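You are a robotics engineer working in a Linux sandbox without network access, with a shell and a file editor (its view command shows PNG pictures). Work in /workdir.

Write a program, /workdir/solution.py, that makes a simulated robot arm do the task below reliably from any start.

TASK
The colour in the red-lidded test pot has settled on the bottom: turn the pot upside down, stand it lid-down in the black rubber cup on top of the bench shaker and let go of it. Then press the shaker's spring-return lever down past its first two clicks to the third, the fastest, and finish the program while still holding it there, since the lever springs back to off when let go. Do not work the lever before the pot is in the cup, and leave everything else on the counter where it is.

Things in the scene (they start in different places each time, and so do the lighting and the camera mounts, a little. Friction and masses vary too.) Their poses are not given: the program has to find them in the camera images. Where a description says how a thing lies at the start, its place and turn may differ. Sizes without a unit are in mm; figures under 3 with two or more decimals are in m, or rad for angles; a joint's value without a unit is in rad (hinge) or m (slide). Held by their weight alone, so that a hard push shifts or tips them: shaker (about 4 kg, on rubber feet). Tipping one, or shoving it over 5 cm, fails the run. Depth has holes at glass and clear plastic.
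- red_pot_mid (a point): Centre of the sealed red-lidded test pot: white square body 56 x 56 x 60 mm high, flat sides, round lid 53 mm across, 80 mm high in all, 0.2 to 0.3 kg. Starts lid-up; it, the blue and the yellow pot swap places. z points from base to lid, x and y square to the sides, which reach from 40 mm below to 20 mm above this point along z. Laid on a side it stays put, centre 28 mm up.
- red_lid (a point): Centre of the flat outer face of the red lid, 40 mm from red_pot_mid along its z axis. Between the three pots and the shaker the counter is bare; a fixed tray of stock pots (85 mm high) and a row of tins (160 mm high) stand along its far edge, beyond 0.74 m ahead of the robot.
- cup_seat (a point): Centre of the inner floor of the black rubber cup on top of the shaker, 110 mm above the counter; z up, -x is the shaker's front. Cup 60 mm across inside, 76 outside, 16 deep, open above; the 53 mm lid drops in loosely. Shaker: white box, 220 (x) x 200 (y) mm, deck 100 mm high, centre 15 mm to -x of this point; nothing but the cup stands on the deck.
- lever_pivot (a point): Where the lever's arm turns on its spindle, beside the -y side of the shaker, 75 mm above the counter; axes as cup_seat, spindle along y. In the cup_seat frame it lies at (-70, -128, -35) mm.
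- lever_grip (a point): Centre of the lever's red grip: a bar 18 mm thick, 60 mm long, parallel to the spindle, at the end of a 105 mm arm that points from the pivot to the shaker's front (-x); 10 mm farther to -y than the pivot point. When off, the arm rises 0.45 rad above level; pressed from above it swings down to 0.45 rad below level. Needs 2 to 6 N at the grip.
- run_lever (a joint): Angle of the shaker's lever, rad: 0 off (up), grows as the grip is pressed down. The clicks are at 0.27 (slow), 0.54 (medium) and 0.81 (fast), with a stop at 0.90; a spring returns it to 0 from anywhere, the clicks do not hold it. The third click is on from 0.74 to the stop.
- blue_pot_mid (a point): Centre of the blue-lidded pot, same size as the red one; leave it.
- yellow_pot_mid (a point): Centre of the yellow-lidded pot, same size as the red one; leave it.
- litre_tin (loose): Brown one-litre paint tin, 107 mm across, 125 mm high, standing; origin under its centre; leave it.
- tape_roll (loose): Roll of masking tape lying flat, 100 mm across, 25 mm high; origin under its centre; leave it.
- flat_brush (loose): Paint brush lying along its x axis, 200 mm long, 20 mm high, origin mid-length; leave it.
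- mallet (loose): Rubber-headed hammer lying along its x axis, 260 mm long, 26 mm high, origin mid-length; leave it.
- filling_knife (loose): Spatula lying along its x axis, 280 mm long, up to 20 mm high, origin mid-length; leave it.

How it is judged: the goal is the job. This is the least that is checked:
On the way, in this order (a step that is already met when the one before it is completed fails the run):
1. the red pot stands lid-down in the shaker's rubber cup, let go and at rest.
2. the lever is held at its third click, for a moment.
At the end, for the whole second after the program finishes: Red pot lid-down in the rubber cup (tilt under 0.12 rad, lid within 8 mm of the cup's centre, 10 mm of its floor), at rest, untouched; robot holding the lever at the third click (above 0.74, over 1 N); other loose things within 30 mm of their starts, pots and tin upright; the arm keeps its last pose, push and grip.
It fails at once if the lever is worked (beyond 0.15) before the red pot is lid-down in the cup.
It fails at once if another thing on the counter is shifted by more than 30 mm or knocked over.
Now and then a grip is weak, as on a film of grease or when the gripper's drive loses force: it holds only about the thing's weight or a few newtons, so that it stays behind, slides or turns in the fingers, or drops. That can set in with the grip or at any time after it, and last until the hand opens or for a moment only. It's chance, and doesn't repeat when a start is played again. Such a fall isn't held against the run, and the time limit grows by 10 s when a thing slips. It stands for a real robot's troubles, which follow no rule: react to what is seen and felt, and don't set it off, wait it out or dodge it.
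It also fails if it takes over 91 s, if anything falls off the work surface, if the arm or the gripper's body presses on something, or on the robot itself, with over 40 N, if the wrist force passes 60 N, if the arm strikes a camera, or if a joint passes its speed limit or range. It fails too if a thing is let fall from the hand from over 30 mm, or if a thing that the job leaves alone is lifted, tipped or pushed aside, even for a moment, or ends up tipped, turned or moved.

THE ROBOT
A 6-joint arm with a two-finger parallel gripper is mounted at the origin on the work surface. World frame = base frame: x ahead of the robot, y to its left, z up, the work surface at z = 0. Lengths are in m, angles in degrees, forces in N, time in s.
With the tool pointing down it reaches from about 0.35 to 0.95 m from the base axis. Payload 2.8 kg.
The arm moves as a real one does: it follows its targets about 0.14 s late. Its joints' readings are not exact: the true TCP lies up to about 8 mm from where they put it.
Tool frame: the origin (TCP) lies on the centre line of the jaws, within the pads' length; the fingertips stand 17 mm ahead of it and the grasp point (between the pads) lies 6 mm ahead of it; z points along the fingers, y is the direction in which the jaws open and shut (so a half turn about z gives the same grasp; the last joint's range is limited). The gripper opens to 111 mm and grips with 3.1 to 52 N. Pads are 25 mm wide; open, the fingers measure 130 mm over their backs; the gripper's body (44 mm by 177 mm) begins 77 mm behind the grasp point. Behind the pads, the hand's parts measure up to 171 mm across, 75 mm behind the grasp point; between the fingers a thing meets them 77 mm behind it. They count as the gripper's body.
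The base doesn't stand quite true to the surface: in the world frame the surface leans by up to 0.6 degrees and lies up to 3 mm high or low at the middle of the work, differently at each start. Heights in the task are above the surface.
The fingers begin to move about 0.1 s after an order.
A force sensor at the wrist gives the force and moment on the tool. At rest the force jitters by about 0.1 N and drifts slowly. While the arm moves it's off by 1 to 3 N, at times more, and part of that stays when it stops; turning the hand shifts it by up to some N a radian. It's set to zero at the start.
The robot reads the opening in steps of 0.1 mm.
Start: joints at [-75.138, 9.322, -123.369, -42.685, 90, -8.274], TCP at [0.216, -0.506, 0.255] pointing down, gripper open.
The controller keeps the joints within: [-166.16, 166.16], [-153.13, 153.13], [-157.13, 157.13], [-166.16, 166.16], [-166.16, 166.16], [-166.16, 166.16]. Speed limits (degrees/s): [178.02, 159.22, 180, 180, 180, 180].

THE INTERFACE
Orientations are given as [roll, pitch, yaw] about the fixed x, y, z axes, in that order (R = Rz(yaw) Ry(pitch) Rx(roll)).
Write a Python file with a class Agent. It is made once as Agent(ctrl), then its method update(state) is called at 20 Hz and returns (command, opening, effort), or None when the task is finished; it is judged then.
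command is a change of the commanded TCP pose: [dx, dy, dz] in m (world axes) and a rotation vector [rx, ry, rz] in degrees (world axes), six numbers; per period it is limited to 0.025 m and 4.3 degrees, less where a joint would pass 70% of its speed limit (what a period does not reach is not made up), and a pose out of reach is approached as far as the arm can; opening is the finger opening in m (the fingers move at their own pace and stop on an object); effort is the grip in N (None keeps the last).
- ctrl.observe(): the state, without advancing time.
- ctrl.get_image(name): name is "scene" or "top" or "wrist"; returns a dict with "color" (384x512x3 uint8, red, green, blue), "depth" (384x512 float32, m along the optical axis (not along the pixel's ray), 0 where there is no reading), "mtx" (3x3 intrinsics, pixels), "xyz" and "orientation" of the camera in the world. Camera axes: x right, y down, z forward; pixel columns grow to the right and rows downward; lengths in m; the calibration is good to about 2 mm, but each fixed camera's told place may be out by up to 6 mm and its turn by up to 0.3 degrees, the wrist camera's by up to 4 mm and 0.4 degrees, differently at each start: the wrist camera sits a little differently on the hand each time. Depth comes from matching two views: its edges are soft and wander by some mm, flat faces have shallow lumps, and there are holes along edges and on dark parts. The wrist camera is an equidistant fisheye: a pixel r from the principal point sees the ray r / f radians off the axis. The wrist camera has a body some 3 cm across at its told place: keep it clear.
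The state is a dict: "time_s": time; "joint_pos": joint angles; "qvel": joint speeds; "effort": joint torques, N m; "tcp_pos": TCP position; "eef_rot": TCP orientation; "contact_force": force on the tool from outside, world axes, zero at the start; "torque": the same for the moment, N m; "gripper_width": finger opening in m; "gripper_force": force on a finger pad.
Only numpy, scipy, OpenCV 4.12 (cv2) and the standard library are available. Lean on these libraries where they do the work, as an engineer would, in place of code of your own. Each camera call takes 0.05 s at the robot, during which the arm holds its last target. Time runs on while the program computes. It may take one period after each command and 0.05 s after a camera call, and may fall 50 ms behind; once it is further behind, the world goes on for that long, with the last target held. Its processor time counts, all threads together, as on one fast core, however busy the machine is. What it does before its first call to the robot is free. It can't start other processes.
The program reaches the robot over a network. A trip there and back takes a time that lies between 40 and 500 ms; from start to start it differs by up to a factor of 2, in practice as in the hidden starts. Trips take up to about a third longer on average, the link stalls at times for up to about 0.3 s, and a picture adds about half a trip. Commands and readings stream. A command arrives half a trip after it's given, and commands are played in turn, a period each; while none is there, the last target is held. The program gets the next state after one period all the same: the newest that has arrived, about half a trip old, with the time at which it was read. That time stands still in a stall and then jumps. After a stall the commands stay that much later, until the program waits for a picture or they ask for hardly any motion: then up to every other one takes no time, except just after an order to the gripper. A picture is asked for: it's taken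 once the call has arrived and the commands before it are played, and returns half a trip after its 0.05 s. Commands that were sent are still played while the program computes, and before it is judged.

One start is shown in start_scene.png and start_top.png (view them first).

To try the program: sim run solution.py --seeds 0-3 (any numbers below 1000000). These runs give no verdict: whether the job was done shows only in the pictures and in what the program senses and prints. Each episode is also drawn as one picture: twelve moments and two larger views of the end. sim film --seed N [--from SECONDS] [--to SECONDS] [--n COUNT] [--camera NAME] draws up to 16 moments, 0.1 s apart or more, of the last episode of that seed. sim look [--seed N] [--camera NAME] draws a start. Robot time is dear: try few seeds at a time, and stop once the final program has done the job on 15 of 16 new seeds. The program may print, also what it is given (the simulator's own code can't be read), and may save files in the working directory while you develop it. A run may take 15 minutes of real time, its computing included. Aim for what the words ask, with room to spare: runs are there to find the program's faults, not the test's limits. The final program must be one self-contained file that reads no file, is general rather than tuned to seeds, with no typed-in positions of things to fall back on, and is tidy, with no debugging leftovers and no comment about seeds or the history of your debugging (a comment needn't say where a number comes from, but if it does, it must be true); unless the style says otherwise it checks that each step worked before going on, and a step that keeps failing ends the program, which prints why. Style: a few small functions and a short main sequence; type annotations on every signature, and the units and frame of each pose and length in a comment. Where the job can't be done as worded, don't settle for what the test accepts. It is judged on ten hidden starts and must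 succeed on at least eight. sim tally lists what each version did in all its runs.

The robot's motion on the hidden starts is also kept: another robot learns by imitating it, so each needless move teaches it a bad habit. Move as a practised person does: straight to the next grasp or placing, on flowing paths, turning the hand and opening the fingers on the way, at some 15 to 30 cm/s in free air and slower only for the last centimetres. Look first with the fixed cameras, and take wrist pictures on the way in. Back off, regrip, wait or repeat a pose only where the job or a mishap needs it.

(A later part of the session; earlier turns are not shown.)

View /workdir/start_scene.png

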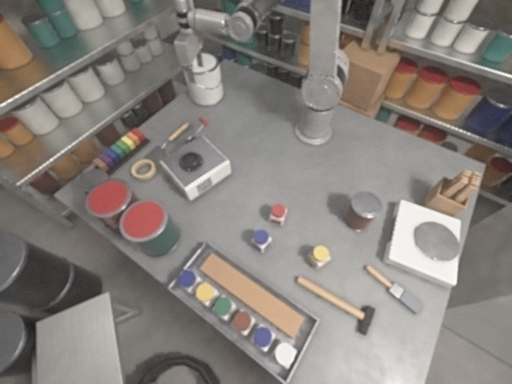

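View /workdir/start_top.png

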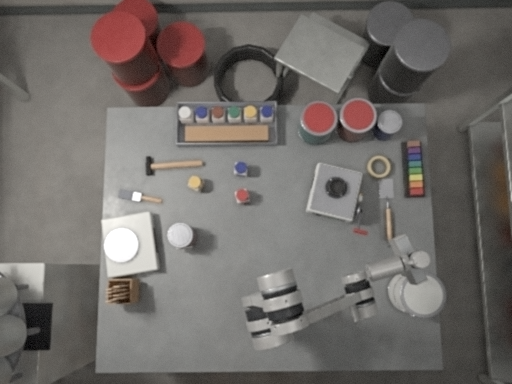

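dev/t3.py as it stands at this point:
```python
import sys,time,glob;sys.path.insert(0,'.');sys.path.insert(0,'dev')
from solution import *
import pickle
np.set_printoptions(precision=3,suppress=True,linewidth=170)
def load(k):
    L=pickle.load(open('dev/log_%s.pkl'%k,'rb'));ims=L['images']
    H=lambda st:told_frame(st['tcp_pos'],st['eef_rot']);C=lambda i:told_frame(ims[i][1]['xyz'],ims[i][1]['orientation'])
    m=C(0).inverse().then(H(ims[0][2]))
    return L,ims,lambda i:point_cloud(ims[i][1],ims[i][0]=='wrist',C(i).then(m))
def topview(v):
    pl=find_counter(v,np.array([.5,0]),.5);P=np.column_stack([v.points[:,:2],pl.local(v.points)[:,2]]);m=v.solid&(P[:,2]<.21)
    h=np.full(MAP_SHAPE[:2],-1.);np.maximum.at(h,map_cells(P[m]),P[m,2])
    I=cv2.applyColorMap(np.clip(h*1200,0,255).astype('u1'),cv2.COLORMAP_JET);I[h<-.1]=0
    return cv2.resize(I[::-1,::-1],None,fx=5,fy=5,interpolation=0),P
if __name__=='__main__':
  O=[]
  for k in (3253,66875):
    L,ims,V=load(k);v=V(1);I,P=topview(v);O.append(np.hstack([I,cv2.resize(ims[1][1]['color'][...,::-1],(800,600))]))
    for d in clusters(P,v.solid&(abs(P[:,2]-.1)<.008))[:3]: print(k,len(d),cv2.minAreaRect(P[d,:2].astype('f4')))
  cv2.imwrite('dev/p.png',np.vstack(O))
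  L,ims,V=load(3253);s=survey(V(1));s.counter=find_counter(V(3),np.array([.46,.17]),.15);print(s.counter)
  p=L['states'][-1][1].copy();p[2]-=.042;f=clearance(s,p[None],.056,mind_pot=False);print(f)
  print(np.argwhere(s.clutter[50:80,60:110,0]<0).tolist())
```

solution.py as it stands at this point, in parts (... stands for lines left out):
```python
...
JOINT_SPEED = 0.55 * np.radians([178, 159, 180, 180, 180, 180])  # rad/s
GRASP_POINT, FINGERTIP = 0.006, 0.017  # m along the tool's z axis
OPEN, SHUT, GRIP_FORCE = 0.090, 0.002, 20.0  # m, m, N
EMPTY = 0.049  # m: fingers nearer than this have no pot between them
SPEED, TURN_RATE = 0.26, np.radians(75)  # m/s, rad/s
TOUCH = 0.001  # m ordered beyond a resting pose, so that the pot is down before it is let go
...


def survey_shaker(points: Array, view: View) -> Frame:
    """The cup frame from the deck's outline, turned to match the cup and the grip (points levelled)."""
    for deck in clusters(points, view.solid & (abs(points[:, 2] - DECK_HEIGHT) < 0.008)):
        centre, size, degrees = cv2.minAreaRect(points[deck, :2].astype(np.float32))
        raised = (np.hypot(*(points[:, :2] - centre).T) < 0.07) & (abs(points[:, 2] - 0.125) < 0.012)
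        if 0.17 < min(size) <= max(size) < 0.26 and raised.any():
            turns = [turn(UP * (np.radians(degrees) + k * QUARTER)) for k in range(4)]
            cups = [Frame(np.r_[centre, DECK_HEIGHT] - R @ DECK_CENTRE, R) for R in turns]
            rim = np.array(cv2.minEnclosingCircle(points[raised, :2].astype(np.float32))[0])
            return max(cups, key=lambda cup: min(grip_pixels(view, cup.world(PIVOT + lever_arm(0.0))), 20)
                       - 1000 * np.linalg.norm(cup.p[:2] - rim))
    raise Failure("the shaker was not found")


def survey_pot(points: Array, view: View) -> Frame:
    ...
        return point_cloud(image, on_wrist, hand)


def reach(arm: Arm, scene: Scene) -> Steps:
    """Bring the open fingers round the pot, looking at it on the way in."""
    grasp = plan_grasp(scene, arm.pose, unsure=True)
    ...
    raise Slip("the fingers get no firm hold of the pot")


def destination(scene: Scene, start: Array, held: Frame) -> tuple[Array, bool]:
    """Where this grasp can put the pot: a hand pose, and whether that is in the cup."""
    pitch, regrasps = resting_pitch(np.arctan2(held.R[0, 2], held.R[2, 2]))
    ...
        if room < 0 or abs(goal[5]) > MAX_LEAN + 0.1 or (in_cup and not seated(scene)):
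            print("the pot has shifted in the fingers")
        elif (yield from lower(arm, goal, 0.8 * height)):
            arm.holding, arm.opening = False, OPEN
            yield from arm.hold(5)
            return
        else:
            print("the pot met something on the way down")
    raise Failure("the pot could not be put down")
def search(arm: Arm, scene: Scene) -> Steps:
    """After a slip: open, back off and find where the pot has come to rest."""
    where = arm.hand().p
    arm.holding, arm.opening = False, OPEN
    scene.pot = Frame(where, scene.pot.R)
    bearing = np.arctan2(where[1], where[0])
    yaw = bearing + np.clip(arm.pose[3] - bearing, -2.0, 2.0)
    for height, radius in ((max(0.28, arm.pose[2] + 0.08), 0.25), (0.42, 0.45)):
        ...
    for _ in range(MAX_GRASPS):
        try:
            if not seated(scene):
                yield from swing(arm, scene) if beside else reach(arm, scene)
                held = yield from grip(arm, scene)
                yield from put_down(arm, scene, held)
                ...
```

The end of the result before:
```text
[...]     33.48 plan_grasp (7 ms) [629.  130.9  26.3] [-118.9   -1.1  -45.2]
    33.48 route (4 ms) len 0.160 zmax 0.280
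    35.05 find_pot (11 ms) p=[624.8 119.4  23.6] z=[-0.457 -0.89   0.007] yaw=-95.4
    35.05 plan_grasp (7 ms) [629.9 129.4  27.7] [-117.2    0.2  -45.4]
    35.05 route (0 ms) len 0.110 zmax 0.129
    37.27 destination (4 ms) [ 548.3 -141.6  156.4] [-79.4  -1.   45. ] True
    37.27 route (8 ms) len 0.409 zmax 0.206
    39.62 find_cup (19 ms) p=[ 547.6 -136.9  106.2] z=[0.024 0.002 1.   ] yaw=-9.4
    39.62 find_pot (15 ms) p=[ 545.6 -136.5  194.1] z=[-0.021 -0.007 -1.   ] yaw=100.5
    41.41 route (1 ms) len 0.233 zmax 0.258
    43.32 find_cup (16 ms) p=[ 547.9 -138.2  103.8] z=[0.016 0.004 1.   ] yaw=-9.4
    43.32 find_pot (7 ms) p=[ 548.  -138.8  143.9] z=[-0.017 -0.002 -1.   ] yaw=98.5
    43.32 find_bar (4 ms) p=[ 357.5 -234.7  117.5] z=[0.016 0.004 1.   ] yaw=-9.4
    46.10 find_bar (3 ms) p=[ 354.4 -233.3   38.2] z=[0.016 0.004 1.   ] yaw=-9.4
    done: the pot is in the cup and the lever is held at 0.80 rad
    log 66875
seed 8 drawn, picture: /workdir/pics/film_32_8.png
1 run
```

```bash
cd /workdir && cat > dev/t6.py <<'E'
from t3 import *
for f in sorted(glob.glob('dev/log_*.pkl')):
    k=f[8:-4];L,ims,V=load(k)
    if ims[0][0]!='wrist' or len(ims)<6:continue
    v=V(1);s=survey(v);_,P=topview(v);c=find_cup(V(len(ims)-2),s.cup)
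    if c is None: continue
    ce=s.cup.world(DECK_CENTRE)[:2];r=(np.hypot(*(P[:,:2]-ce).T)<.07)&(abs(P[:,2]-.125)<.012)
    print(k,(s.cup.p-c.p)[:2]*1000,(np.array(cv2.minEnclosingCircle(P[r,:2].astype('f4'))[0])-c.p[:2])*1000)
E
python3 dev/t6.py
```

```text
23257 [  2.781 -10.78 ] [ -0.108 -10.551]
24410 [ 13.338 -11.509] [ 6.69  -5.726]
3070 [10.64  -4.616] [ 0.666 -1.334]
3253 [16.095 -2.498] [3.258 1.   ]
66875 [16.53  -5.309] [7.77  0.121]
80399 [ 4.974 -7.111] [ 3.407 -2.564]
84221 [-3.127 -1.143] [-2.208  3.072]
92999 [ 3.402 -3.195] [-4.582  5.317]
```

```bash
cd /workdir && python3 - <<'E'
s=open('solution.py').read()
def rep(a,b):
    global s
    assert s.count(a)==1,(s.count(a),a); s=s.replace(a,b)
def swap(a,b,new):
    global s
    i=s.index(a); j=s.index(b,i); s=s[:i]+new+s[j:]
swap('            turns = [turn(UP * (np.radians(degrees)','    raise Failure("the shaker was','''            rim = np.array(cv2.minEnclosingCircle(points[raised, :2].astype(np.float32))[0])
            cups = [Frame(np.r_[rim, SEAT_HEIGHT], turn(UP * (np.radians(degrees) + k * QUARTER))) for k in range(4)]
            return max(cups, key=lambda cup: min(grip_pixels(view, cup.world(PIVOT + lever_arm(0.0))), 20)
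                       - 500 * np.linalg.norm(cup.world(DECK_CENTRE)[:2] - centre))
''')
rep("The cup frame from the deck's outline, turned to match the cup and the grip (points levelled).","The cup frame: at the rim, square to the deck, with the grip in its place (points levelled).")
swap('def reach(','def destination','''def reach(arm: Arm, scene: Scene, beside: bool) -> Steps:
    """Bring the open fingers round the pot: by a swing if they are `beside` the sides to be gripped,
    otherwise by way of a look at it."""
    grasp = plan_grasp(scene, arm.pose, unsure=not beside)
    if beside and abs(grasp[3] - arm.pose[3]) < 0.2:
        yield from arm.follow(route(scene, arm.pose, 0.008 * UP, grasp, 0.008 * UP, OPEN))
        return
    leave = standoff(arm.pose) if beside else STRAIGHT
    for _ in range(MAX_TRIES):
        stop = shifted(grasp, standoff(grasp))
        yield from arm.follow(route(scene, arm.pose, leave, stop, standoff(grasp) / 4, OPEN), opening=OPEN)
        view = arm.look("wrist")
        scene.counter = find_counter(view, scene.pot.p, 0.25)
        pot = find_pot(view, scene, arm.opening)
        if pot is None:
            raise Slip("the pot is not where it was expected")
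        scene.pot, leave = pot, STRAIGHT
        grasp = plan_grasp(scene, arm.pose)
        if abs(grasp[3:] - arm.pose[3:]).max() < 0.6:
            yield from arm.follow(route(scene, arm.pose, STRAIGHT, grasp, 0.6 * standoff(grasp), OPEN), 0.04)
            return
    raise Failure("the pot looks different from every side")


def grip(arm: Arm, scene: Scene) -> Steps:
    """Close on the pot and check width and force. Returns the pot's pose in the tool frame."""
    for _ in range(2):
        arm.opening, touched = 0.0, np.inf
        for _ in range(40):
            yield from arm.hold(1)
            now, width, force = (arm.state[key] for key in ("time_s", "gripper_width", "gripper_force"))
            if width < EMPTY:
                raise Slip("the fingers closed on nothing")
            if width < ASKEW and force > 0.6 * GRIP_FORCE:
                arm.holding = True
                return frame_of(arm.pose).inverse().then(scene.pot)
            if width < ASKEW or force > 1.0:
                touched = min(touched, now)
            if now > touched + 0.35:
                break
        if width >= ASKEW:
            raise Slip("the pot is askew between the fingers")
        print("the grip is weak: gripping again")
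        yield from release(arm)
        for _ in range(30):
            if arm.state["gripper_width"] < ASKEW:
                yield from arm.hold(1)
    raise Slip("the fingers get no firm hold of the pot")


def release(arm: Arm) -> Steps:
    """Open the fingers and give them the time to come off the pot."""
    arm.holding, arm.opening = False, OPEN
    yield from arm.hold(5)


''')
rep('''            arm.holding, arm.opening = False, OPEN
            yield from arm.hold(5)
            return
''','''            yield from release(arm)
            return
''')
rep("yield from swing(arm, scene) if beside else reach(arm, scene)","yield from reach(arm, scene, beside)")
rep("EMPTY = 0.049  # m: fingers nearer than this have no pot between them","EMPTY, ASKEW = 0.049, 0.061  # m: finger widths that bound a grip on the pot's flat sides or lid")
open('solution.py','w').write(s)
E
cat solution.py | sed -n 1,420p
```

```bash
cd /workdir && sed -n '421,$p' solution.py; python3 dev/t4.py all | tail -3
```

```text
"""Stand the red pot lid-down in the shaker's cup, then hold the lever at its third click.

The hand cannot turn the pot over in one grasp without putting its camera or wrist into the
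counter or the deck, so it makes two quarter turns about the jaw axis: grasp leaning one way,
lay the pot down leaning the other way, swing back over it, grasp again and stand it in the cup.

Lengths are in m, angles in rad, forces in N and times in s. Points and poses are in the world
frame unless a comment says otherwise. A hand pose is [x, y, z, yaw, roll, pitch] of the TCP:
at zero angles the fingers point down and the camera is on the +x side; pitch turns the hand
about the jaw axis, and a positive pitch lowers the camera.
"""
from dataclasses import dataclass
from itertools import product
from typing import Any, Callable, Generator, NamedTuple, Optional

import cv2
import numpy as np
from scipy import ndimage
from scipy.interpolate import BSpline
from scipy.optimize import least_squares
from scipy.spatial.transform import Rotation

Array = np.ndarray
Command = tuple[Array, float, float]
Steps = Generator[Command, None, Any]

PERIOD = 0.05  # s
UP = np.array([0.0, 0.0, 1.0])
STRAIGHT = np.zeros(3)  # no offset at the end of a route
QUARTER = np.pi / 2

# Things, m.
POT_HALF_WIDTH, POT_HALF_HEIGHT, LID_RADIUS = 0.028, 0.040, 0.0265
POT_CORNERS = np.array(list(product((-0.026, 0.026), (-0.026, 0.026), (-0.04, 0.02)))
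                       + [(0.026 * x, 0.026 * y, 0.04)
                          for x, y in ((1, 0), (-1, 0), (0, 1), (0, -1))])  # pot frame
RESTING_TURNS = Rotation.from_euler(  # the pot lid-up, lid-down or on a side
    "ZY", [*product((0, 30, 60), (0, 180)), *product(range(0, 360, 30), (90,))], degrees=True).as_matrix()
GRIP_HEIGHT = -0.007  # along the pot's z axis: on the flat sides, near the centre of mass
SEAT_HEIGHT, DECK_HEIGHT = 0.110, 0.100  # above the counter
DECK_CENTRE = np.array([-0.015, 0.0, -0.010])  # cup frame
PIVOT = np.array([-0.070, -0.138, -0.035])  # cup frame: the spindle, abreast of the grip's centre
LEVER_ARM, BAR_RADIUS = 0.105, 0.009
LEVER_RISE, THIRD_CLICK = 0.45, 0.81  # rad
WELL_ON = (0.77, 0.875)  # rad: lever angles well inside the third click's range
FAR_EDGE = 0.74  # world x beyond which the stock stands

# Robot. Link lengths in m, fitted to joint and TCP readings.
SHOULDER, OFFSET, UPPER_ARM, FOREARM, WRIST, HAND = 0.2974, 0.0791, 0.4162, 0.3506, 0.2192, 0.2149
JOINT_RANGE = np.radians([166, 153, 157, 166, 166, 166]) - 0.04  # rad, either way
JOINT_SPEED = 0.55 * np.radians([178, 159, 180, 180, 180, 180])  # rad/s
GRASP_POINT, FINGERTIP = 0.006, 0.017  # m along the tool's z axis
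OPEN, SHUT, GRIP_FORCE = 0.090, 0.002, 20.0  # m, m, N
EMPTY, ASKEW = 0.049, 0.061  # m: finger widths that bound a grip on the pot's flat sides or lid
SPEED, TURN_RATE = 0.26, np.radians(75)  # m/s, rad/s
TOUCH = 0.001  # m ordered beyond a resting pose, so that the pot is down before it is let go
LOOKOUT = np.array([-0.125, -0.085, 0.145])  # TCP, cup frame, m: the camera sees both cup and lever
LEAN, MAX_LEAN = np.radians(45), np.radians(53)  # hand pitch, rad
# Balls [x, y, z, radius] that cover the hand's body, camera and last joints; tool frame, m.
BODY_BALLS = np.array([(0, y, z, 0.025) for y in np.linspace(-0.068, 0.068, 5) for z in (-0.094, -0.13)]
                      + [(0.08, 0, -0.146, 0.02), (0.045, 0, -0.15, 0.025),
                         (0, 0, -0.17, 0.045), (0, 0, -HAND, 0.055)])

# Map of the things to leave alone: world position of its first cell and cell size in m.
MAP_ORIGIN, MAP_CELL, MAP_SHAPE = np.array([-0.15, -0.8, 0.0]), 0.01, (120, 160, 30)
MAX_GRASPS, MAX_TRIES = 8, 4


class Failure(Exception):
    """A step keeps failing: the program ends."""


class Slip(Exception):
    """The pot is not between the fingers."""


class Frame(NamedTuple):
    """A rigid pose: origin in m and rotation matrix, both in the parent frame."""
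    p: Array
    R: Array

    def local(self, points: Array) -> Array:
        return (points - self.p) @ self.R

    def world(self, points: Array) -> Array:
        return points @ self.R.T + self.p

    def inverse(self) -> "Frame":
        return Frame(-self.p @ self.R, self.R.T)

    def then(self, child: "Frame") -> "Frame":
        return Frame(self.world(child.p), self.R @ child.R)


class View(NamedTuple):
    """One picture as a point cloud."""
    points: Array  # world, m
    red: Array  # per point
    solid: Array  # per point: not on a depth edge
    eye: Array  # camera position, world, m
    hand: Frame  # TCP when the picture was taken, world


@dataclass
class Scene:
    """What is known of the counter, all in the world frame."""
    counter: Frame  # a point of the surface near the work, z along its normal
    cup: Frame  # cup_seat
    pot: Frame  # red_pot_mid, when last seen or put down
    clutter: Array  # distance in m from each map cell to the nearest thing to leave alone


# ---------------------------------------------------------------- shapes (signed distances, m)

def wrap(angle: Any) -> Any:
    return (angle + np.pi) % (2 * np.pi) - np.pi


def turn(rotation_vector: Array) -> Array:
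    return Rotation.from_rotvec(rotation_vector).as_matrix()


def slab(*excess: Array) -> Array:
    """Distance from a solid, given by how far a point exceeds each of its half sizes."""
    q = np.array(excess)
    return np.linalg.norm(np.maximum(q, 0), axis=0) + np.minimum(q.max(axis=0), 0)


def pot_distance(q: Array, may_be_lid: Any = True) -> Array:
    """q in the pot frame. Points that are not red are measured to the body alone."""
    x, y, z = np.moveaxis(q, -1, 0)
    edge = 0.005  # radius of the body's rounded edges
    body = slab(abs(x) - POT_HALF_WIDTH + edge, abs(y) - POT_HALF_WIDTH + edge, abs(z + 0.01) - 0.03 + edge) - edge
    lid = slab(np.hypot(x, y) - LID_RADIUS, abs(z - 0.02) - 0.02)
    return np.where(may_be_lid, np.minimum(body, lid), body)


def shaker_distance(q: Array) -> Array:
    """q in the cup frame: the box, the cup's flange, its floor and its wall."""
    x, y, z = np.moveaxis(q, -1, 0)
    r = np.hypot(x, y)
    return np.minimum.reduce([slab(abs(x + 0.015) - 0.11, abs(y) - 0.10, z + 0.010),
                              slab(r - 0.0485, z + 0.004), slab(r - 0.038, z),
                              slab(abs(r - 0.034) - 0.004, z - 0.016)])


def bar_distance(q: Array) -> Array:
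    """q from the centre of the lever's grip, in the cup frame's axes."""
    return slab(np.hypot(q[..., 0], q[..., 2]) - BAR_RADIUS, abs(q[..., 1]) - 0.03)


def lever_arm(angle: Any) -> Array:
    """From the pivot to the grip at a lever angle; cup frame axes, m."""
    rise = LEVER_RISE - np.asarray(angle)
    return LEVER_ARM * np.stack([-np.cos(rise), 0 * rise, np.sin(rise)], axis=-1)


def support_distance(scene: Scene, points: Array) -> Array:
    """From world points to the counter or the shaker."""
    return np.minimum(scene.counter.local(points)[..., 2], shaker_distance(scene.cup.local(points)))


def clutter_distance(scene: Scene, points: Array) -> Array:
    cells = np.moveaxis((points - MAP_ORIGIN) / MAP_CELL, -1, 0)
    return ndimage.map_coordinates(scene.clutter, cells, order=1, mode="nearest")


# ---------------------------------------------------------------- seeing

def told_frame(position: Array, degrees: Array) -> Frame:
    """A pose as the robot's interface gives it: world, m, and roll, pitch, yaw in degrees."""
    return Frame(np.asarray(position), Rotation.from_euler("xyz", degrees, degrees=True).as_matrix())


def point_cloud(image: dict, fisheye: bool, hand: Frame) -> View:
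    depth, mtx = image["depth"], image["mtx"]
    rows, cols = np.indices(depth.shape).reshape(2, -1)
    x, y = (cols - mtx[0, 2]) / mtx[0, 0], (rows - mtx[1, 2]) / mtx[1, 1]
    angle = np.hypot(x, y) + 1e-9
    stretch = np.tan(angle) / angle if fisheye else 1.0
    z = np.maximum(depth.ravel(), 0.001)  # a pixel without depth still gives a ray
    camera = told_frame(image["xyz"], image["orientation"])
    solid = cv2.morphologyEx(depth, cv2.MORPH_GRADIENT, np.ones((3, 3), np.uint8)) < 0.035 * depth
    hue, saturation, value = cv2.cvtColor(image["color"], cv2.COLOR_RGB2HSV).reshape(-1, 3).T
    red = ((hue < 8) | (hue > 170)) & (saturation > 48) & (value > 30)
    points = camera.world(np.column_stack([x * stretch * z, y * stretch * z, z]))
    return View(points, red, solid.ravel(), camera.p, hand)


def thin(items: Array, count: int) -> Array:
    """At most `count` of the items, evenly spread."""
    return items[::len(items) // count + 1]


def fit(distance: Callable[[Array], Array], points: Array, start: Frame, axes: Array,
        noise: float = 0.001) -> Frame:
    """Shift a shape, and turn it about the given world axes, onto the points (noise in m)."""
    def moved(x: Array) -> Frame:  # x: shift, then arcs at 50 mm, in m
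        return Frame(start.p + x[:3], turn(x[3:] @ axes / 0.05) @ start.R)

    def residuals(x: Array) -> Array:
        return np.r_[distance(moved(x).local(points)), 0.03 * x]

    return moved(least_squares(residuals, np.zeros(3 + len(axes)), loss="soft_l1", f_scale=noise,
                               x_scale=0.01, ftol=1e-3, gtol=None, max_nfev=20).x)


def find_counter(view: View, near: Array, radius: float) -> Frame:
    """The counter's plane within `radius` m of a world point."""
    offset = view.points[:, :2] - near[:2]
    mask = view.solid & (abs(view.points[:, 2]) < 0.025) & (np.hypot(*offset.T) < radius)
    if mask.sum() < 100:
        raise Failure("the counter is not in view")
    return fit(lambda q: q[:, 2], thin(view.points[mask], 500),
               Frame(np.r_[near[:2], 0.0], np.eye(3)), np.eye(3)[:2])


def map_cells(points: Array) -> tuple[Array, Array]:
    """Map row and column under each world point."""
    cells = np.rint((points[:, :2] - MAP_ORIGIN[:2]) / MAP_CELL).astype(int)
    return tuple(np.clip(cells, 0, np.array(MAP_SHAPE[:2]) - 1).T)


def clusters(points: Array, mask: Array) -> list[Array]:
    """Indices of the masked points, in groups that hang together seen from above, largest first."""
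    chosen = np.flatnonzero(mask)
    cells, grid = map_cells(points[chosen]), np.zeros(MAP_SHAPE[:2], bool)
    grid[cells] = True
    labels, count = ndimage.label(grid, np.ones((3, 3)))
    return sorted((chosen[labels[cells] == k + 1] for k in range(count)), key=len, reverse=True)


def grip_pixels(view: View, grip: Array) -> int:
    """Red pixels in line with a world point, not counting those that depth puts on another thing."""
    rays, sight = view.points[view.red] - view.eye, grip - view.eye
    aside = np.linalg.norm(np.cross(rays, sight), axis=1) / np.linalg.norm(rays, axis=1)
    elsewhere = view.solid[view.red] & (np.linalg.norm(rays - sight, axis=1) > 0.04) & (view.points[view.red, 2] > 0.04)
    return int(np.sum((aside < 0.025) & ~elsewhere))


def survey_shaker(points: Array, view: View) -> Frame:
    """The cup frame: at the rim, square to the deck, with the grip in its place (points levelled)."""
    for deck in clusters(points, view.solid & (abs(points[:, 2] - DECK_HEIGHT) < 0.008)):
        centre, size, degrees = cv2.minAreaRect(points[deck, :2].astype(np.float32))
        raised = (np.hypot(*(points[:, :2] - centre).T) < 0.07) & (abs(points[:, 2] - 0.125) < 0.012)
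        if 0.17 < min(size) <= max(size) < 0.26 and raised.any():
            rim = np.array(cv2.minEnclosingCircle(points[raised, :2].astype(np.float32))[0])
            cups = [Frame(np.r_[rim, SEAT_HEIGHT], turn(UP * (np.radians(degrees) + k * QUARTER))) for k in range(4)]
            return max(cups, key=lambda cup: min(grip_pixels(view, cup.world(PIVOT + lever_arm(0.0))), 20)
                       - 500 * np.linalg.norm(cup.world(DECK_CENTRE)[:2] - centre))
    raise Failure("the shaker was not found")


def survey_pot(points: Array, view: View) -> Frame:
    """The upright red pot: a lid-sized red patch with nothing taller round it (points levelled)."""
    for lid in clusters(points, view.red & (abs(points[:, 2] - 0.08) < 0.012) & (points[:, 0] < FAR_EDGE)):
        centre, radius = cv2.minEnclosingCircle(points[lid, :2].astype(np.float32))
        near = points[(np.hypot(*(points[:, :2] - centre).T) < 0.048) & (points[:, 2] > 0.012)]
        if 0.018 < radius < 0.04 and np.percentile(near[:, 2], 95) < 0.095:
            pots = [fit(pot_distance, near, Frame(np.r_[centre, POT_HALF_HEIGHT], turn(UP * yaw)),
                        UP[None], 0.002) for yaw in np.arange(3) * QUARTER / 3]
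            return min(pots, key=lambda pot: abs(pot_distance(pot.local(near))).sum())
    raise Failure("the red pot was not found")


def survey(view: View) -> Scene:
    """Everything on the counter, from the fixed camera, with the counter taken as z = 0."""
    plane = find_counter(view, np.array([0.5, 0.0]), 0.5)
    points = np.column_stack([view.points[:, :2], plane.local(view.points)[:, 2]])
    cup, pot = survey_shaker(points, view), survey_pot(points, view)
    others = points[view.solid & (points[:, 2] > 0.012) & (points[:, 2] < 0.21)]
    others = others[(shaker_distance(cup.local(others)) > 0.015) & (pot_distance(pot.local(others)) > 0.02)]
    grip_end = PIVOT + lever_arm(0.0)
    lever = np.vstack([np.linspace(PIVOT, grip_end, 15), grip_end + np.linspace((0, -0.03, 0), (0, 0.03, 0), 9)])
    others = np.vstack([others, cup.world(lever + UP * BAR_RADIUS)])  # too thin to trust to depth
    heights = np.full(MAP_SHAPE[:2], -1.0)
    np.maximum.at(heights, map_cells(others), others[:, 2])
    free = np.arange(MAP_SHAPE[2]) * MAP_CELL > heights[..., None] + MAP_CELL / 2
    clutter = ndimage.distance_transform_edt(free, sampling=MAP_CELL) - MAP_CELL / 2
    return Scene(Frame(np.zeros(3), np.eye(3)), cup, pot, clutter)


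def find_cup(view: View, guess: Frame) -> Optional[Frame]:
    """The cup frame refined from a wrist picture, if it shows the cup; the guess may be 2 cm out."""
    q = guess.local(view.points)
    near = view.solid & (np.hypot(q[:, 0], q[:, 1]) < 0.075) & (abs(q[:, 2]) < 0.03)
    if near.sum() < 1500:
        return None
    deck = np.percentile(q[near, 2], 20)
    near &= q[:, 2] < deck + 0.028
    raised = clusters(view.points, near & (q[:, 2] > deck + 0.004))
    if not raised:
        return None
    centre, _ = cv2.minEnclosingCircle(q[raised[0], :2].astype(np.float32))
    points = thin(view.points[near], 1500)
    cups = [fit(shaker_distance, points, Frame(guess.world(np.r_[xy, deck - DECK_CENTRE[2]]), guess.R),
                np.eye(3)[:2]) for xy in (centre, (0.0, 0.0))]
    return min(cups, key=lambda cup: np.minimum(abs(shaker_distance(cup.local(points))), 0.004).sum())


def find_bar(view: View, guess: Frame) -> Frame:
    """The lever's grip, near a guess that has the cup frame's axes."""
    mask = view.red & view.solid
    mask[mask] = bar_distance(guess.local(view.points[mask])) < 0.03
    if mask.sum() < 30:
        raise Failure("the lever's grip is not in view")
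    points = thin(view.points[mask], 300)
    start = Frame(points.mean(axis=0) - UP * BAR_RADIUS, guess.R)
    return fit(bar_distance, points, start, np.empty((0, 3)))


def loose_patches(view: View, scene: Scene, opening: float, radius: float) -> list[Array]:
    """Point indices of the largest unexplained patches within `radius` m of the pot's last place."""
    mask = view.solid & (np.hypot(*(view.points[:, :2] - scene.pot.p[:2]).T) < radius)
    points = view.points[mask]
    x, y, z = view.hand.local(points).T
    on_hand = (z < -0.058) | ((abs(x) < 0.02) & (abs(abs(y) - opening / 2 - 0.012) < 0.018) & (z < 0.026))
    mask[mask] = ~on_hand & (support_distance(scene, points) > 0.008) & (clutter_distance(scene, points) > 0.012)
    return [patch for patch in clusters(view.points, mask)[:4] if len(patch) > 100]


def misfit(pot: Frame, view: View, patch: Array, scene: Scene) -> float:
    """Share of the evidence against a pot pose: points off it, rays through it, sunken corners."""
    off = np.mean(abs(pot_distance(pot.local(view.points[patch]), view.red[patch])) > 0.003)
    rays = view.points[::23] - view.eye
    lengths, reach = np.linalg.norm(rays, axis=1), np.linalg.norm(pot.p - view.eye)
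    close = rays @ (pot.p - view.eye) > lengths * np.sqrt(max(reach ** 2 - 0.06 ** 2, 0.0))
    along = reach + np.linspace(-0.04, 0.04, 9)[:, None]
    samples = view.eye + along[..., None] * rays[close] / lengths[close, None]
    inside = pot_distance(pot.local(samples)) < -0.003
    through = (inside & (along < lengths[close] - 0.01)).any(axis=0).sum() / max(inside.any(axis=0).sum(), 1)
    return float(off + through + np.mean(support_distance(scene, pot.world(POT_CORNERS)) < -0.01))


def fit_pot(view: View, scene: Scene, points: Array, starts: list[Frame], axes: Array) -> tuple[float, Frame]:
    """The least misfit, and its pot pose, of fits from several starts to the points with these indices."""
    pots = [fit(pot_distance, view.points[points], start, axes) for start in starts]
    return min(((misfit(pot, view, points, scene), pot) for pot in pots), key=lambda pair: pair[0])


def find_pot(view: View, scene: Scene, opening: float, held: bool = False, radius: float = 0.09) -> Optional[Frame]:
    """The pot's pose: near the expected one if that fits the picture, else the best of all its turns."""
    axes, turns = np.eye(3), RESTING_TURNS
    if held:  # between flat pads it can only turn about the jaw axis
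        axes = view.hand.R[None, :, 1]
        turns = turn(np.arange(8)[:, None] * QUARTER / 2 * axes) @ scene.pot.R
    for patch in loose_patches(view, scene, opening, radius):
        error, pot = fit_pot(view, scene, thin(patch, 600), [scene.pot], axes)
        if error > 0.08:
            surface = view.points[patch].mean(axis=0)
            middle = surface + 0.022 * (surface - view.eye) / np.linalg.norm(surface - view.eye)
            _, rough = fit_pot(view, scene, thin(patch, 150), [Frame(middle, R) for R in turns], axes)
            error, pot = fit_pot(view, scene, thin(patch, 600), [pot, rough], axes)
        if error < 0.3 and clutter_distance(scene, pot.p[None])[0] > 0.015:
            return pot
    return None


def seated(scene: Scene) -> bool:
    """Whether the pot, as last known, stands lid-down on the cup's floor."""
    lid = scene.cup.local(scene.pot.world(UP * POT_HALF_HEIGHT))
    upside_down = scene.pot.R[:, 2] @ scene.cup.R[:, 2] < -np.cos(0.08)
    return bool(upside_down and np.hypot(*lid[:2]) < 0.008 and abs(lid[2]) < 0.005)


# ---------------------------------------------------------------- planning

def rotations(poses: Array) -> Array:
    """Tool rotation matrices of hand poses."""
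    return Rotation.from_euler("ZXY", poses[..., 3:]).as_matrix() * [1, -1, -1]


def frame_of(pose: Array) -> Frame:
    return Frame(pose[:3], rotations(pose))


def pose_of(hand: Frame) -> Array:
    """Hand pose whose yaw lies within the last joint's range."""
    yaw, roll, pitch = Rotation.from_matrix(hand.R * [1, -1, -1]).as_euler("ZXY")
    bearing = np.arctan2(hand.p[1], hand.p[0]) - OFFSET / np.hypot(*hand.p[:2])
    return np.r_[hand.p, bearing + wrap(yaw - bearing), roll, pitch]


def shifted(pose: Array, offset: Array) -> Array:
    """Hand poses moved by world offsets in m."""
    return pose + np.concatenate([offset, np.zeros_like(offset)], axis=-1)


def arm_posture(poses: Array) -> tuple[Array, Array]:
    """Joint angles for hand poses, and world points along the wrist link (four per pose)."""
    R = rotations(poses)
    joint5 = poses[:, :3] - HAND * R[:, :, 2]
    q1 = np.arctan2(joint5[:, 1], joint5[:, 0]) - np.arcsin(np.minimum(OFFSET / np.hypot(*joint5[:, :2].T), 1))
    ahead = np.column_stack([np.cos(q1), np.sin(q1), 0 * q1])
    left = np.cross(UP, ahead)
    slope = np.arctan2(-R[:, 2, 2], np.sum(R[:, :, 2] * ahead, axis=1))
    link = ahead * np.sin(slope)[:, None] + UP * np.cos(slope)[:, None]
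    joint4 = joint5 - WRIST * link
    out, rise = np.sum(joint4 * ahead, axis=1), joint4[:, 2] - SHOULDER
    elbow = np.arccos(np.clip((out ** 2 + rise ** 2 - UPPER_ARM ** 2 - FOREARM ** 2)
                              / (2 * UPPER_ARM * FOREARM), -1, 1))
    q2 = np.arctan2(out, rise) - np.arctan2(FOREARM * np.sin(elbow), UPPER_ARM + FOREARM * np.cos(elbow))
    q5 = np.arccos(-np.sum(R[:, :, 2] * left, axis=1))
    q6 = np.arctan2(-np.sum(R[:, :, 1] * link, axis=1), np.sum(R[:, :, 0] * link, axis=1))
    joints = np.column_stack([q1, q2, -elbow, slope - q2 - elbow, q5, q6])
    return joints, np.stack([(joint4 + joint5) / 2, joint4, joint4 - 0.06 * left, joint4 - 0.11 * left], axis=1)


def clearance(scene: Scene, poses: Array, opening: float, held: Optional[Frame] = None,
              mind_pot: bool = True) -> Array:
    """Free distance in m round each part of the hand and wrist (columns) at each pose (rows).

    The last column is the joints' remaining travel, at 0.2 m a radian. `held` is the pot's pose
    in the tool frame while it is carried.
    """
    balls = [(x, side * (opening / 2 + 0.7 * r), z, r) for side in (-1, 1) for x in (-0.007, 0.007)
             for z, r in ((0.011, 0.007), (-0.008, 0.008), (-0.03, 0.01), (-0.055, 0.013))]
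    if held is not None:
        balls += [(*corner, 0.0) for corner in held.world(POT_CORNERS)]
    balls = np.vstack([balls, BODY_BALLS])
```

```text
    joints, wrist = arm_posture(poses)
    hand = poses[:, None, :3] + balls[:, :3] @ rotations(poses).transpose(0, 2, 1)
    centres = np.concatenate([hand, wrist], axis=1)
    radii = np.r_[balls[:, 3], 0.05, 0.06, 0.06, 0.05]
    free = np.minimum.reduce([support_distance(scene, centres), clutter_distance(scene, centres) - 0.005,
                              np.hypot(centres[..., 0], centres[..., 1]) - 0.12]) - radii
    if held is None and mind_pot:  # the pot is well measured, so a third of the usual room will do
        free = np.minimum(free, 3 * (pot_distance(scene.pot.local(centres)) - radii))
    travel = np.minimum((JOINT_RANGE - abs(joints)).min(axis=1), -0.3 - joints[:, 2])  # elbow stays bent
    return np.column_stack([free, 0.2 * travel])


def crowding(free: Array) -> Array:
    """Cost per pose of being close to things, on the scale of seconds of motion."""
    nearness = np.clip(1 - free / 0.04, 0, 1)
    return np.sum(0.4 * nearness ** 2 + 6 * nearness ** 8, axis=1) + 1e3 * (free.min(axis=1) < 0.002)


def resting_pitch(lid_down: float) -> tuple[float, int]:
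    """The hand pitch to put the pot down at and the regrasps then needed.

    `lid_down` is the hand pitch at which this grasp has the pot lid-down. Into the cup goes only
    a grasp that lets the camera see past the pot to its lid.
    """
    if np.radians(28) < lid_down < MAX_LEAN:
        return lid_down, 0
    options = [(wrap(lid_down + k * QUARTER), regrasps) for k, regrasps in ((-1, 1), (0, 1), (2, 2), (1, 2))]
    return next(option for option in options if abs(option[0]) <= MAX_LEAN)


def standoff(pose: Array) -> Array:
    """World offset in m from a grasp to where the hand stops to look at it."""
    return 0.06 * (UP - rotations(pose)[..., 2])


def plan_grasp(scene: Scene, start: Array, unsure: bool = False) -> Array:
    """The hand pose on two flat sides of the pot that gets it into the cup soonest.

    While `unsure` of the pot's turn, a grasp that a small correction would rule out costs more.
    """
    pot, poses, costs = scene.pot, [], []
    for side, lid_down in product(range(4), np.radians(np.arange(-175, 181, 5))):
        R = pot.R @ turn(UP * side * QUARTER) @ turn(np.array([0.0, -lid_down, 0.0]))
        if abs(R[2, 1]) < 0.55 and np.arctan2(abs(R[2, 0]), -R[2, 2]) < MAX_LEAN:
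            pose = pose_of(Frame(pot.world(UP * GRIP_HEIGHT) - GRASP_POINT * R[:, 2], R))
            pitch, regrasps = resting_pitch(lid_down)
            poses.append(pose)
            costs.append(15 * regrasps + 0.7 * abs(pose[3] - start[3]) + 3 * (pose[5] ** 2 + pitch ** 2)
                         + 8 * max(abs(pitch) - LEAN, 0))
    if not poses:
        raise Failure("the pot has no sides within the hand's reach")
    poses = np.array(poses)
    costs += crowding(clearance(scene, poses, OPEN))
    costs += crowding(clearance(scene, shifted(poses, standoff(poses)), OPEN))
    for doubt in (-0.17, 0.17) if unsure else ():
        costs += 5 * (clearance(scene, poses + [0, 0, 0, doubt, 0, 0], OPEN, mind_pot=False).min(axis=1) < 0.002)
    if costs.min() > 1e3:
        raise Failure("there is no room to grasp the pot")
    return poses[np.argmin(costs)]


def plan_lay(scene: Scene, start: Array, held: Frame, pitch: float) -> Array:
    """A hand pose that rests the pot on the way to the cup, with room to swing round it."""
    middle = (start[:3] + scene.cup.p) / 2
    steps = np.arange(-0.27, 0.28, 0.03)
    places = np.array([(middle[0] + dx, middle[1] + dy, POT_HALF_WIDTH) for dx, dy in product(steps, steps)])
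    places[:, 2] -= scene.counter.local(places * [1, 1, 0])[:, 2]
    room = np.minimum(clutter_distance(scene, places), shaker_distance(scene.cup.local(places)))
    places = places[(room > 0.07) & (np.hypot(*places[:, :2].T) > 0.35) & (places[:, 0] < FAR_EDGE - 0.06)]
    spots = np.array([(*place, np.arctan2(place[1], place[0]) - 0.15 + side * yaw, 0, 0) for place, side, yaw
                      in product(places, (-1, 1), np.radians([75, 90, 105, 120]))]).reshape(-1, 6)
    costs = (0.7 * abs(spots[:, 3] - start[3]) + 0.3 * abs(spots[:, 3])
             + 30 * np.sum((spots[:, :2] - middle[:2]) ** 2, axis=1))
    for lean in (-LEAN, 0.0, max(pitch, LEAN)):
        spots[:, 5] = lean
        poses = shifted(spots, -GRASP_POINT * rotations(spots)[:, :, 2])
        costs += crowding(clearance(scene, poses, OPEN, mind_pot=False))
    if not len(costs) or costs.min() > 1e3:
        raise Failure("there is no room to lay the pot down")
    spot = spots[np.argmin(costs)]
    return resting_pose(np.r_[spot[:5], pitch], held, scene.counter, spot[:3])


def plan_seat(scene: Scene, start: Array, held: Frame, pitch: float) -> Optional[Array]:
    """A hand pose that stands the pot in the cup, if the fingers leave room for it."""
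    facing = np.arctan2(scene.cup.R[1, 0], scene.cup.R[0, 0])
    poses = np.array([resting_pose(np.r_[scene.cup.p, facing + yaw, 0, pitch], held, scene.cup, scene.cup.p)
                      for yaw in np.radians(np.arange(-120, 121, 10))])
    costs = (0.5 * (poses[:, 3] - start[3]) ** 2 + 0.25 * (poses[:, 3] - facing) ** 2
             + crowding(clearance(scene, poses, 2 * POT_HALF_WIDTH, mind_pot=False)))
    return poses[np.argmin(costs)] if costs.min() < 1e3 else None


def resting_pose(pose: Array, held: Frame, surface: Frame, spot: Array) -> Array:
    """The hand pose nearest `pose` that rests the held pot flat on a surface, centred over a spot."""
    R = rotations(pose)
    normal = surface.R[:, 2]
    axis = int(np.argmax(abs(normal @ R @ held.R)))
    upward = (R @ held.R)[:, axis]
    R = Rotation.align_vectors(normal, upward * np.sign(upward @ normal))[0].as_matrix() @ R
    height = POT_HALF_HEIGHT if axis == 2 else POT_HALF_WIDTH
    centre = spot + normal * (height - surface.local(spot)[2])
    return pose_of(Frame(centre - R @ held.p, R))


def curve(control: Array) -> Array:
    """Hand poses along a smooth curve from the first control pose to the last."""
    knots = np.r_[0, 0, 0, np.linspace(0, 1, len(control) - 2), 1, 1, 1]
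    return BSpline(knots, control, 3)(np.linspace(0, 1, 81))


def arc_length(path: Array) -> Array:
    """Distance in m travelled by the TCP up to each pose."""
    return np.r_[0, np.cumsum(np.linalg.norm(np.diff(path[:, :3], axis=0), axis=1))]


def round_base(first: Array, last: Array, bow: float) -> Array:
    """Four hand poses that swing round the robot's base, the inner two `bow` m farther out."""
    poses = np.linspace(first, last, 4)
    radius = np.linspace(np.hypot(*first[:2]), np.hypot(*last[:2]), 4) + [0, bow, bow, 0]
    poses[:, :2] *= (radius / np.hypot(*poses[:, :2].T))[:, None]
    return poses


def route(scene: Scene, start: Array, leave: Array, goal: Array, arrive: Array, opening: float,
          held: Optional[Frame] = None) -> Array:
    """The most direct clear curve between two hand poses; `leave` and `arrive` are world offsets in m."""
    best, least = None, np.inf
    for lift, bow in sorted(product(np.arange(0.0, 0.28, 0.02), (0.0, 0.04, 0.09)), key=sum):
        middle = round_base(shifted(start, leave), shifted(goal, arrive), bow)
        middle[:, 2] = np.maximum(middle[:, 2], middle[:, 2].min() + lift)
        path = curve(np.vstack([start, middle, goal]))
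        free, travelled = clearance(scene, path[::2], opening, held), arc_length(path)[::2, None]
        # Near its ends a path need not have much more room than the ends themselves.
        wanted = np.minimum(free[0] + 0.15 * travelled, free[-1] + 0.15 * (travelled[-1] - travelled)) - 0.006
        shortfall = np.max(np.minimum(wanted, 0.025) - free)
        cost = max(shortfall, 0) + 0.1 * (lift + bow)
        if cost < least and np.all(free > np.minimum(wanted, 0.003)):
            best, least = path, cost
        if least <= 0.1 * (lift + bow):
            break
    if best is None:
        raise Failure("there is no clear path for the hand")
    return best


def timed(path: Array, end_speed: float, slow_length: float = 0.0) -> Array:
    """One hand pose per period along a path, its last slow_length (m) at end_speed (m/s)."""
    travelled = arc_length(path)
    ahead = np.maximum(travelled[-1] - slow_length - travelled[1:], 0)
    speed = np.minimum(SPEED, np.minimum(0.1 + 4 * travelled[1:], end_speed + 3 * ahead))
    durations = np.maximum.reduce([
        np.diff(travelled) / speed, np.linalg.norm(np.diff(path[:, 3:], axis=0), axis=1) / TURN_RATE,
        np.max(abs(np.diff(arm_posture(path)[0], axis=0)) / JOINT_SPEED, axis=1)])
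    clock = np.r_[0, np.cumsum(durations + 1e-6)]
    window = np.hanning(11)[1:-1]
    ticks = np.clip(np.arange(2 - len(window), clock[-1] / PERIOD + len(window)) * PERIOD, 0, clock[-1])
    eased = np.convolve(ticks, window / window.sum(), "valid")
    return np.column_stack([np.interp(eased, clock, column) for column in path.T])


# ---------------------------------------------------------------- moving

class Arm:
    """The robot's commanded pose and fingers, and its latest readings."""

    def __init__(self, ctrl: Any) -> None:
        self.ctrl = ctrl
        self.state = ctrl.observe()
        self.pose = pose_of(self.hand())  # commanded hand pose
        self.opening = float(self.state["gripper_width"])  # commanded, m
        self.holding = False
        # The TCP in the wrist camera's frame, read at rest. Later states lag behind their pictures.
        image = ctrl.get_image("wrist")
        self.mount = told_frame(image["xyz"], image["orientation"]).inverse().then(self.hand())

    def hand(self) -> Frame:
        """The TCP as last read, world."""
        return told_frame(self.state["tcp_pos"], self.state["eef_rot"])

    def step(self, pose: Array) -> Steps:
        """Command one period's motion, then check that a held pot is still there."""
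        spin = Rotation.from_matrix(rotations(pose) @ rotations(self.pose).T).as_rotvec(degrees=True)
        shift, self.pose = pose[:3] - self.pose[:3], pose
        yield np.r_[shift, spin], self.opening, GRIP_FORCE
        if self.holding and self.state["gripper_width"] < EMPTY:
            raise Slip("the pot slipped out of the fingers")

    def hold(self, periods: int) -> Steps:
        for _ in range(periods):
            yield from self.step(self.pose)

    def follow(self, path: Array, end_speed: float = SPEED, opening: Optional[float] = None) -> Steps:
        """Run along a path; the fingers go to `opening` (m) from half way."""
        poses = timed(path, end_speed)
        for k, pose in enumerate(poses):
            if opening is not None and 2 * k >= len(poses):
                self.opening = opening
            yield from self.step(pose)
        yield from self.hold(1)

    def feel_along(self, poses: Array, limit: float) -> Steps:
        """Run timed poses downward. Returns None, or the TCP height where `limit` N from below stopped it."""
        rest = self.state["contact_force"][2]
        for k, pose in enumerate([*poses, *[poses[-1]] * 24]):
            yield from self.step(pose)
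            if self.state["contact_force"][2] - rest > limit:
                return float(self.state["tcp_pos"][2])
            if k >= len(poses) and self.state["tcp_pos"][2] < pose[2] + 0.004:
                break
        return None

    def look(self, camera: str) -> View:
        image = self.ctrl.get_image(camera)
        self.state = self.ctrl.observe()
        on_wrist = camera == "wrist"
        hand = told_frame(image["xyz"], image["orientation"]).then(self.mount) if on_wrist else self.hand()
        return point_cloud(image, on_wrist, hand)


def reach(arm: Arm, scene: Scene, beside: bool) -> Steps:
    """Bring the open fingers round the pot: by a swing if they are `beside` the sides to be gripped,
    otherwise by way of a look at it."""
    grasp = plan_grasp(scene, arm.pose, unsure=not beside)
    if beside and abs(grasp[3] - arm.pose[3]) < 0.2:
        yield from arm.follow(route(scene, arm.pose, 0.008 * UP, grasp, 0.008 * UP, OPEN))
        return
    leave = standoff(arm.pose) if beside else STRAIGHT
    for _ in range(MAX_TRIES):
        stop = shifted(grasp, standoff(grasp))
        yield from arm.follow(route(scene, arm.pose, leave, stop, standoff(grasp) / 4, OPEN), opening=OPEN)
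        view = arm.look("wrist")
        scene.counter = find_counter(view, scene.pot.p, 0.25)
        pot = find_pot(view, scene, arm.opening)
        if pot is None:
            raise Slip("the pot is not where it was expected")
        scene.pot, leave = pot, STRAIGHT
        grasp = plan_grasp(scene, arm.pose)
        if abs(grasp[3:] - arm.pose[3:]).max() < 0.6:
            yield from arm.follow(route(scene, arm.pose, STRAIGHT, grasp, 0.6 * standoff(grasp), OPEN), 0.04)
            return
    raise Failure("the pot looks different from every side")


def grip(arm: Arm, scene: Scene) -> Steps:
    """Close on the pot and check width and force. Returns the pot's pose in the tool frame."""
    for _ in range(2):
        arm.opening, touched = 0.0, np.inf
        for _ in range(40):
            yield from arm.hold(1)
            now, width, force = (arm.state[key] for key in ("time_s", "gripper_width", "gripper_force"))
            if width < EMPTY:
                raise Slip("the fingers closed on nothing")
            if width < ASKEW and force > 0.6 * GRIP_FORCE:
                arm.holding = True
                return frame_of(arm.pose).inverse().then(scene.pot)
            if width < ASKEW or force > 1.0:
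                touched = min(touched, now)
            if now > touched + 0.35:
                break
        if width >= ASKEW:
            raise Slip("the pot is askew between the fingers")
        print("the grip is weak: gripping again")
        yield from release(arm)
        for _ in range(30):
            if arm.state["gripper_width"] < ASKEW:
                yield from arm.hold(1)
    raise Slip("the fingers get no firm hold of the pot")


def release(arm: Arm) -> Steps:
    """Open the fingers and give them the time to come off the pot."""
    arm.holding, arm.opening = False, OPEN
    yield from arm.hold(5)


def destination(scene: Scene, start: Array, held: Frame) -> tuple[Array, bool]:
    """Where this grasp can put the pot: a hand pose, and whether that is in the cup."""
    pitch, regrasps = resting_pitch(np.arctan2(held.R[0, 2], held.R[2, 2]))
    seat = plan_seat(scene, start, held, pitch) if regrasps == 0 else None
    return (seat, True) if seat is not None else (plan_lay(scene, start, held, pitch), False)


def sight_held(arm: Arm, scene: Scene, held: Frame, over_cup: bool) -> Optional[Frame]:
    """Measure the held pot and the place under it in one picture. Returns the pot in the tool frame."""
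    view = arm.look("wrist")
    scene.pot = view.hand.then(held)
    if over_cup:
        cup = find_cup(view, scene.cup)
        if cup is None:
            return None
        scene.cup = cup
    else:
        scene.counter = find_counter(view, scene.pot.p, 0.15)
    pot = find_pot(view, scene, arm.state["gripper_width"], held=True)
    return None if pot is None else view.hand.inverse().then(pot)


def lower(arm: Arm, goal: Array, height: float) -> Steps:
    """Line up at least `height` m over a hand pose and go down to it. Returns whether it got there."""
    above = shifted(goal, UP * max(arm.pose[2] - goal[2], height))
    descent = np.linspace(above, shifted(goal, -TOUCH * UP), 6)[1:]
    stopped = yield from arm.feel_along(timed(curve(np.vstack([arm.pose, descent])), 0.025), 8.0)
    return stopped is None or stopped < goal[2] + 0.006


def put_down(arm: Arm, scene: Scene, held: Frame) -> Steps:
    """Carry the pot to the cup or a resting place, look, lower it and let go."""
    for _ in range(MAX_TRIES):
        goal, in_cup = destination(scene, arm.pose, held)
        # m: enough to see the cup's far wall. The carry ends level, not down onto a pot that fell.
        height = 0.05 if in_cup else 0.042
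        hover = shifted(goal, UP * height)
        yield from arm.follow(route(scene, arm.pose, 0.04 * UP, hover, STRAIGHT, 2 * POT_HALF_WIDTH, held))
        seen = sight_held(arm, scene, held, in_cup)
        if seen is None:
            print("the pot or its place cannot be made out")
            continue
        held = seen
        surface, spot = (scene.cup, scene.cup.p) if in_cup else (scene.counter, scene.pot.p)
        goal = resting_pose(arm.pose, held, surface, spot)
        scene.pot = frame_of(goal).then(held)
        room = clearance(scene, goal[None], 2 * POT_HALF_WIDTH, mind_pot=False).min()
        if room < 0 or abs(goal[5]) > MAX_LEAN + 0.1 or (in_cup and not seated(scene)):
            print("the pot has shifted in the fingers")
        elif (yield from lower(arm, goal, 0.8 * height)):
            yield from release(arm)
            return
        else:
            print("the pot met something on the way down")
    raise Failure("the pot could not be put down")


def search(arm: Arm, scene: Scene) -> Steps:
    """After a slip: open, back off and find where the pot has come to rest."""
    where = arm.hand().p
    arm.holding, arm.opening = False, OPEN
    scene.pot = Frame(where, scene.pot.R)
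    bearing = np.arctan2(where[1], where[0])
    yaw = bearing + np.clip(arm.pose[3] - bearing, -2.0, 2.0)
    for height, radius in ((max(0.28, arm.pose[2] + 0.08), 0.25), (0.42, 0.45)):
        lookout = np.r_[where[:2], height, yaw, 0.0, 0.0]
        back = shifted(arm.pose, UP * (height - arm.pose[2]) / 2)
        yield from arm.follow(curve(np.array([arm.pose, back, shifted(back, UP * (height - back[2])), lookout])))
        view = arm.look("wrist")
        scene.counter = find_counter(view, where, 0.3)
        scene.cup = find_cup(view, scene.cup) or scene.cup
        pot = find_pot(view, scene, OPEN, radius=radius)
        if pot is not None:
            scene.pot = pot
            return
    raise Failure("the pot was not found after it slipped")


def inspect(arm: Arm, scene: Scene, leave: Array) -> Steps:
    """Go toward the lever, to a pose that shows it and the pot in the cup. Returns that picture."""
    lookout = pose_of(Frame(scene.cup.world(LOOKOUT), scene.cup.R * [1, -1, -1]))
    yield from arm.follow(route(scene, arm.pose, leave, lookout, STRAIGHT, OPEN), opening=SHUT)
    view = arm.look("wrist")
    scene.cup = find_cup(view, scene.cup) or scene.cup
    pot = find_pot(view, scene, arm.opening)
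    if pot is None:
        raise Slip("the pot is not in the cup")
    scene.pot = pot
    return view


def seat_pot(arm: Arm, scene: Scene) -> Steps:
    """Grasp and put down the pot until it stands in the cup. Returns the picture that shows it."""
    beside = False  # the open fingers are still round the pot
    for _ in range(MAX_GRASPS):
        try:
            if not seated(scene):
                yield from reach(arm, scene, beside)
                held = yield from grip(arm, scene)
                yield from put_down(arm, scene, held)
                beside = True
            if seated(scene):
                view = yield from inspect(arm, scene, standoff(arm.pose) if beside else STRAIGHT)
                if seated(scene):
                    return view
                print("the pot is not seated in the cup")
                beside = False
        except Slip as slip:
            print(slip)
            beside = False
            yield from search(arm, scene)
    raise Failure(f"the pot is not in the cup after {MAX_GRASPS} grasps")


def press_lever(arm: Arm, scene: Scene, view: View) -> Steps:
    """Push the grip down its arc with the shut fingertips until a picture shows the third click."""
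    bar = find_bar(view, Frame(scene.cup.world(PIVOT + lever_arm(0.0)), scene.cup.R))
    pivot = Frame(bar.world(-lever_arm(0.0)), bar.R)
    tcp = np.array([-0.002, -0.008, BAR_RADIUS + FINGERTIP])  # from the grip, beside its arm; cup axes

    def pressing(angles: Array) -> Array:
        return shifted(np.r_[0, 0, 0, arm.pose[3:]], pivot.world(lever_arm(angles) + tcp))

    aim, arc = THIRD_CLICK, pressing(np.linspace(0.0, THIRD_CLICK, 6))
    control = np.vstack([arm.pose, shifted(arc[0], 0.05 * UP), shifted(arc[0], 0.02 * UP), arc])
    path = curve(control)
    for _ in range(MAX_TRIES):
        yield from arm.feel_along(timed(path, 0.07, LEVER_ARM * THIRD_CLICK), 20.0)
        view = arm.look("wrist")
        bar = find_bar(view, Frame(pivot.world(lever_arm(aim)), pivot.R))
        rise = find_counter(view, bar.p, 0.15).local(bar.p)[2] - SEAT_HEIGHT - PIVOT[2]
        angle = LEVER_RISE - np.arcsin(np.clip(rise / LEVER_ARM, -1, 1))
        if WELL_ON[0] < angle < WELL_ON[1]:
            print(f"done: the pot is in the cup and the lever is held at {angle:.2f} rad")
            return
        if abs(angle - THIRD_CLICK) > 0.2:
            break
        aim += THIRD_CLICK - angle
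        path = np.linspace(arm.pose, pressing(aim), 10)
    raise Failure(f"the lever is at {angle:.2f} rad, not at its third click")


def job(arm: Arm) -> Steps:
    try:
        scene = survey(arm.look("scene"))
        view = yield from seat_pot(arm, scene)
        yield from press_lever(arm, scene, view)
    except (Failure, Slip) as failure:
        print(f"stopped: {failure}")


class Agent:
    def __init__(self, ctrl: Any) -> None:
        self.arm = Arm(ctrl)
        self.steps = job(self.arm)

    def update(self, state: dict) -> Optional[Command]:
        self.arm.state = state
        return next(self.steps, None)
yaw  10 px 66 n3 min 18 T15.8 ( 432  443|  55  -0) c20 > ( 523  285|  95  -0) c83 z 81 19ms sw z47 p-45 > ( 569  262|  91  45) c37 z 76 16ms sw z40 p-45 > ( 556  -49|  60  45) c82 z212 z261 lev -7
yaw  10 px 66 n3 min 18 T16.2 ( 433  443|  10  10) c40 > ( 523  287|  95  10) c70 z 81 20ms sw z46 p-45 > ( 569  262|  91  45) c37 z 76 16ms sw z40 p-45 > ( 556  -49|  60  45) c82 z212 z261 lev -7
174 12.922413793103448 16.45
```

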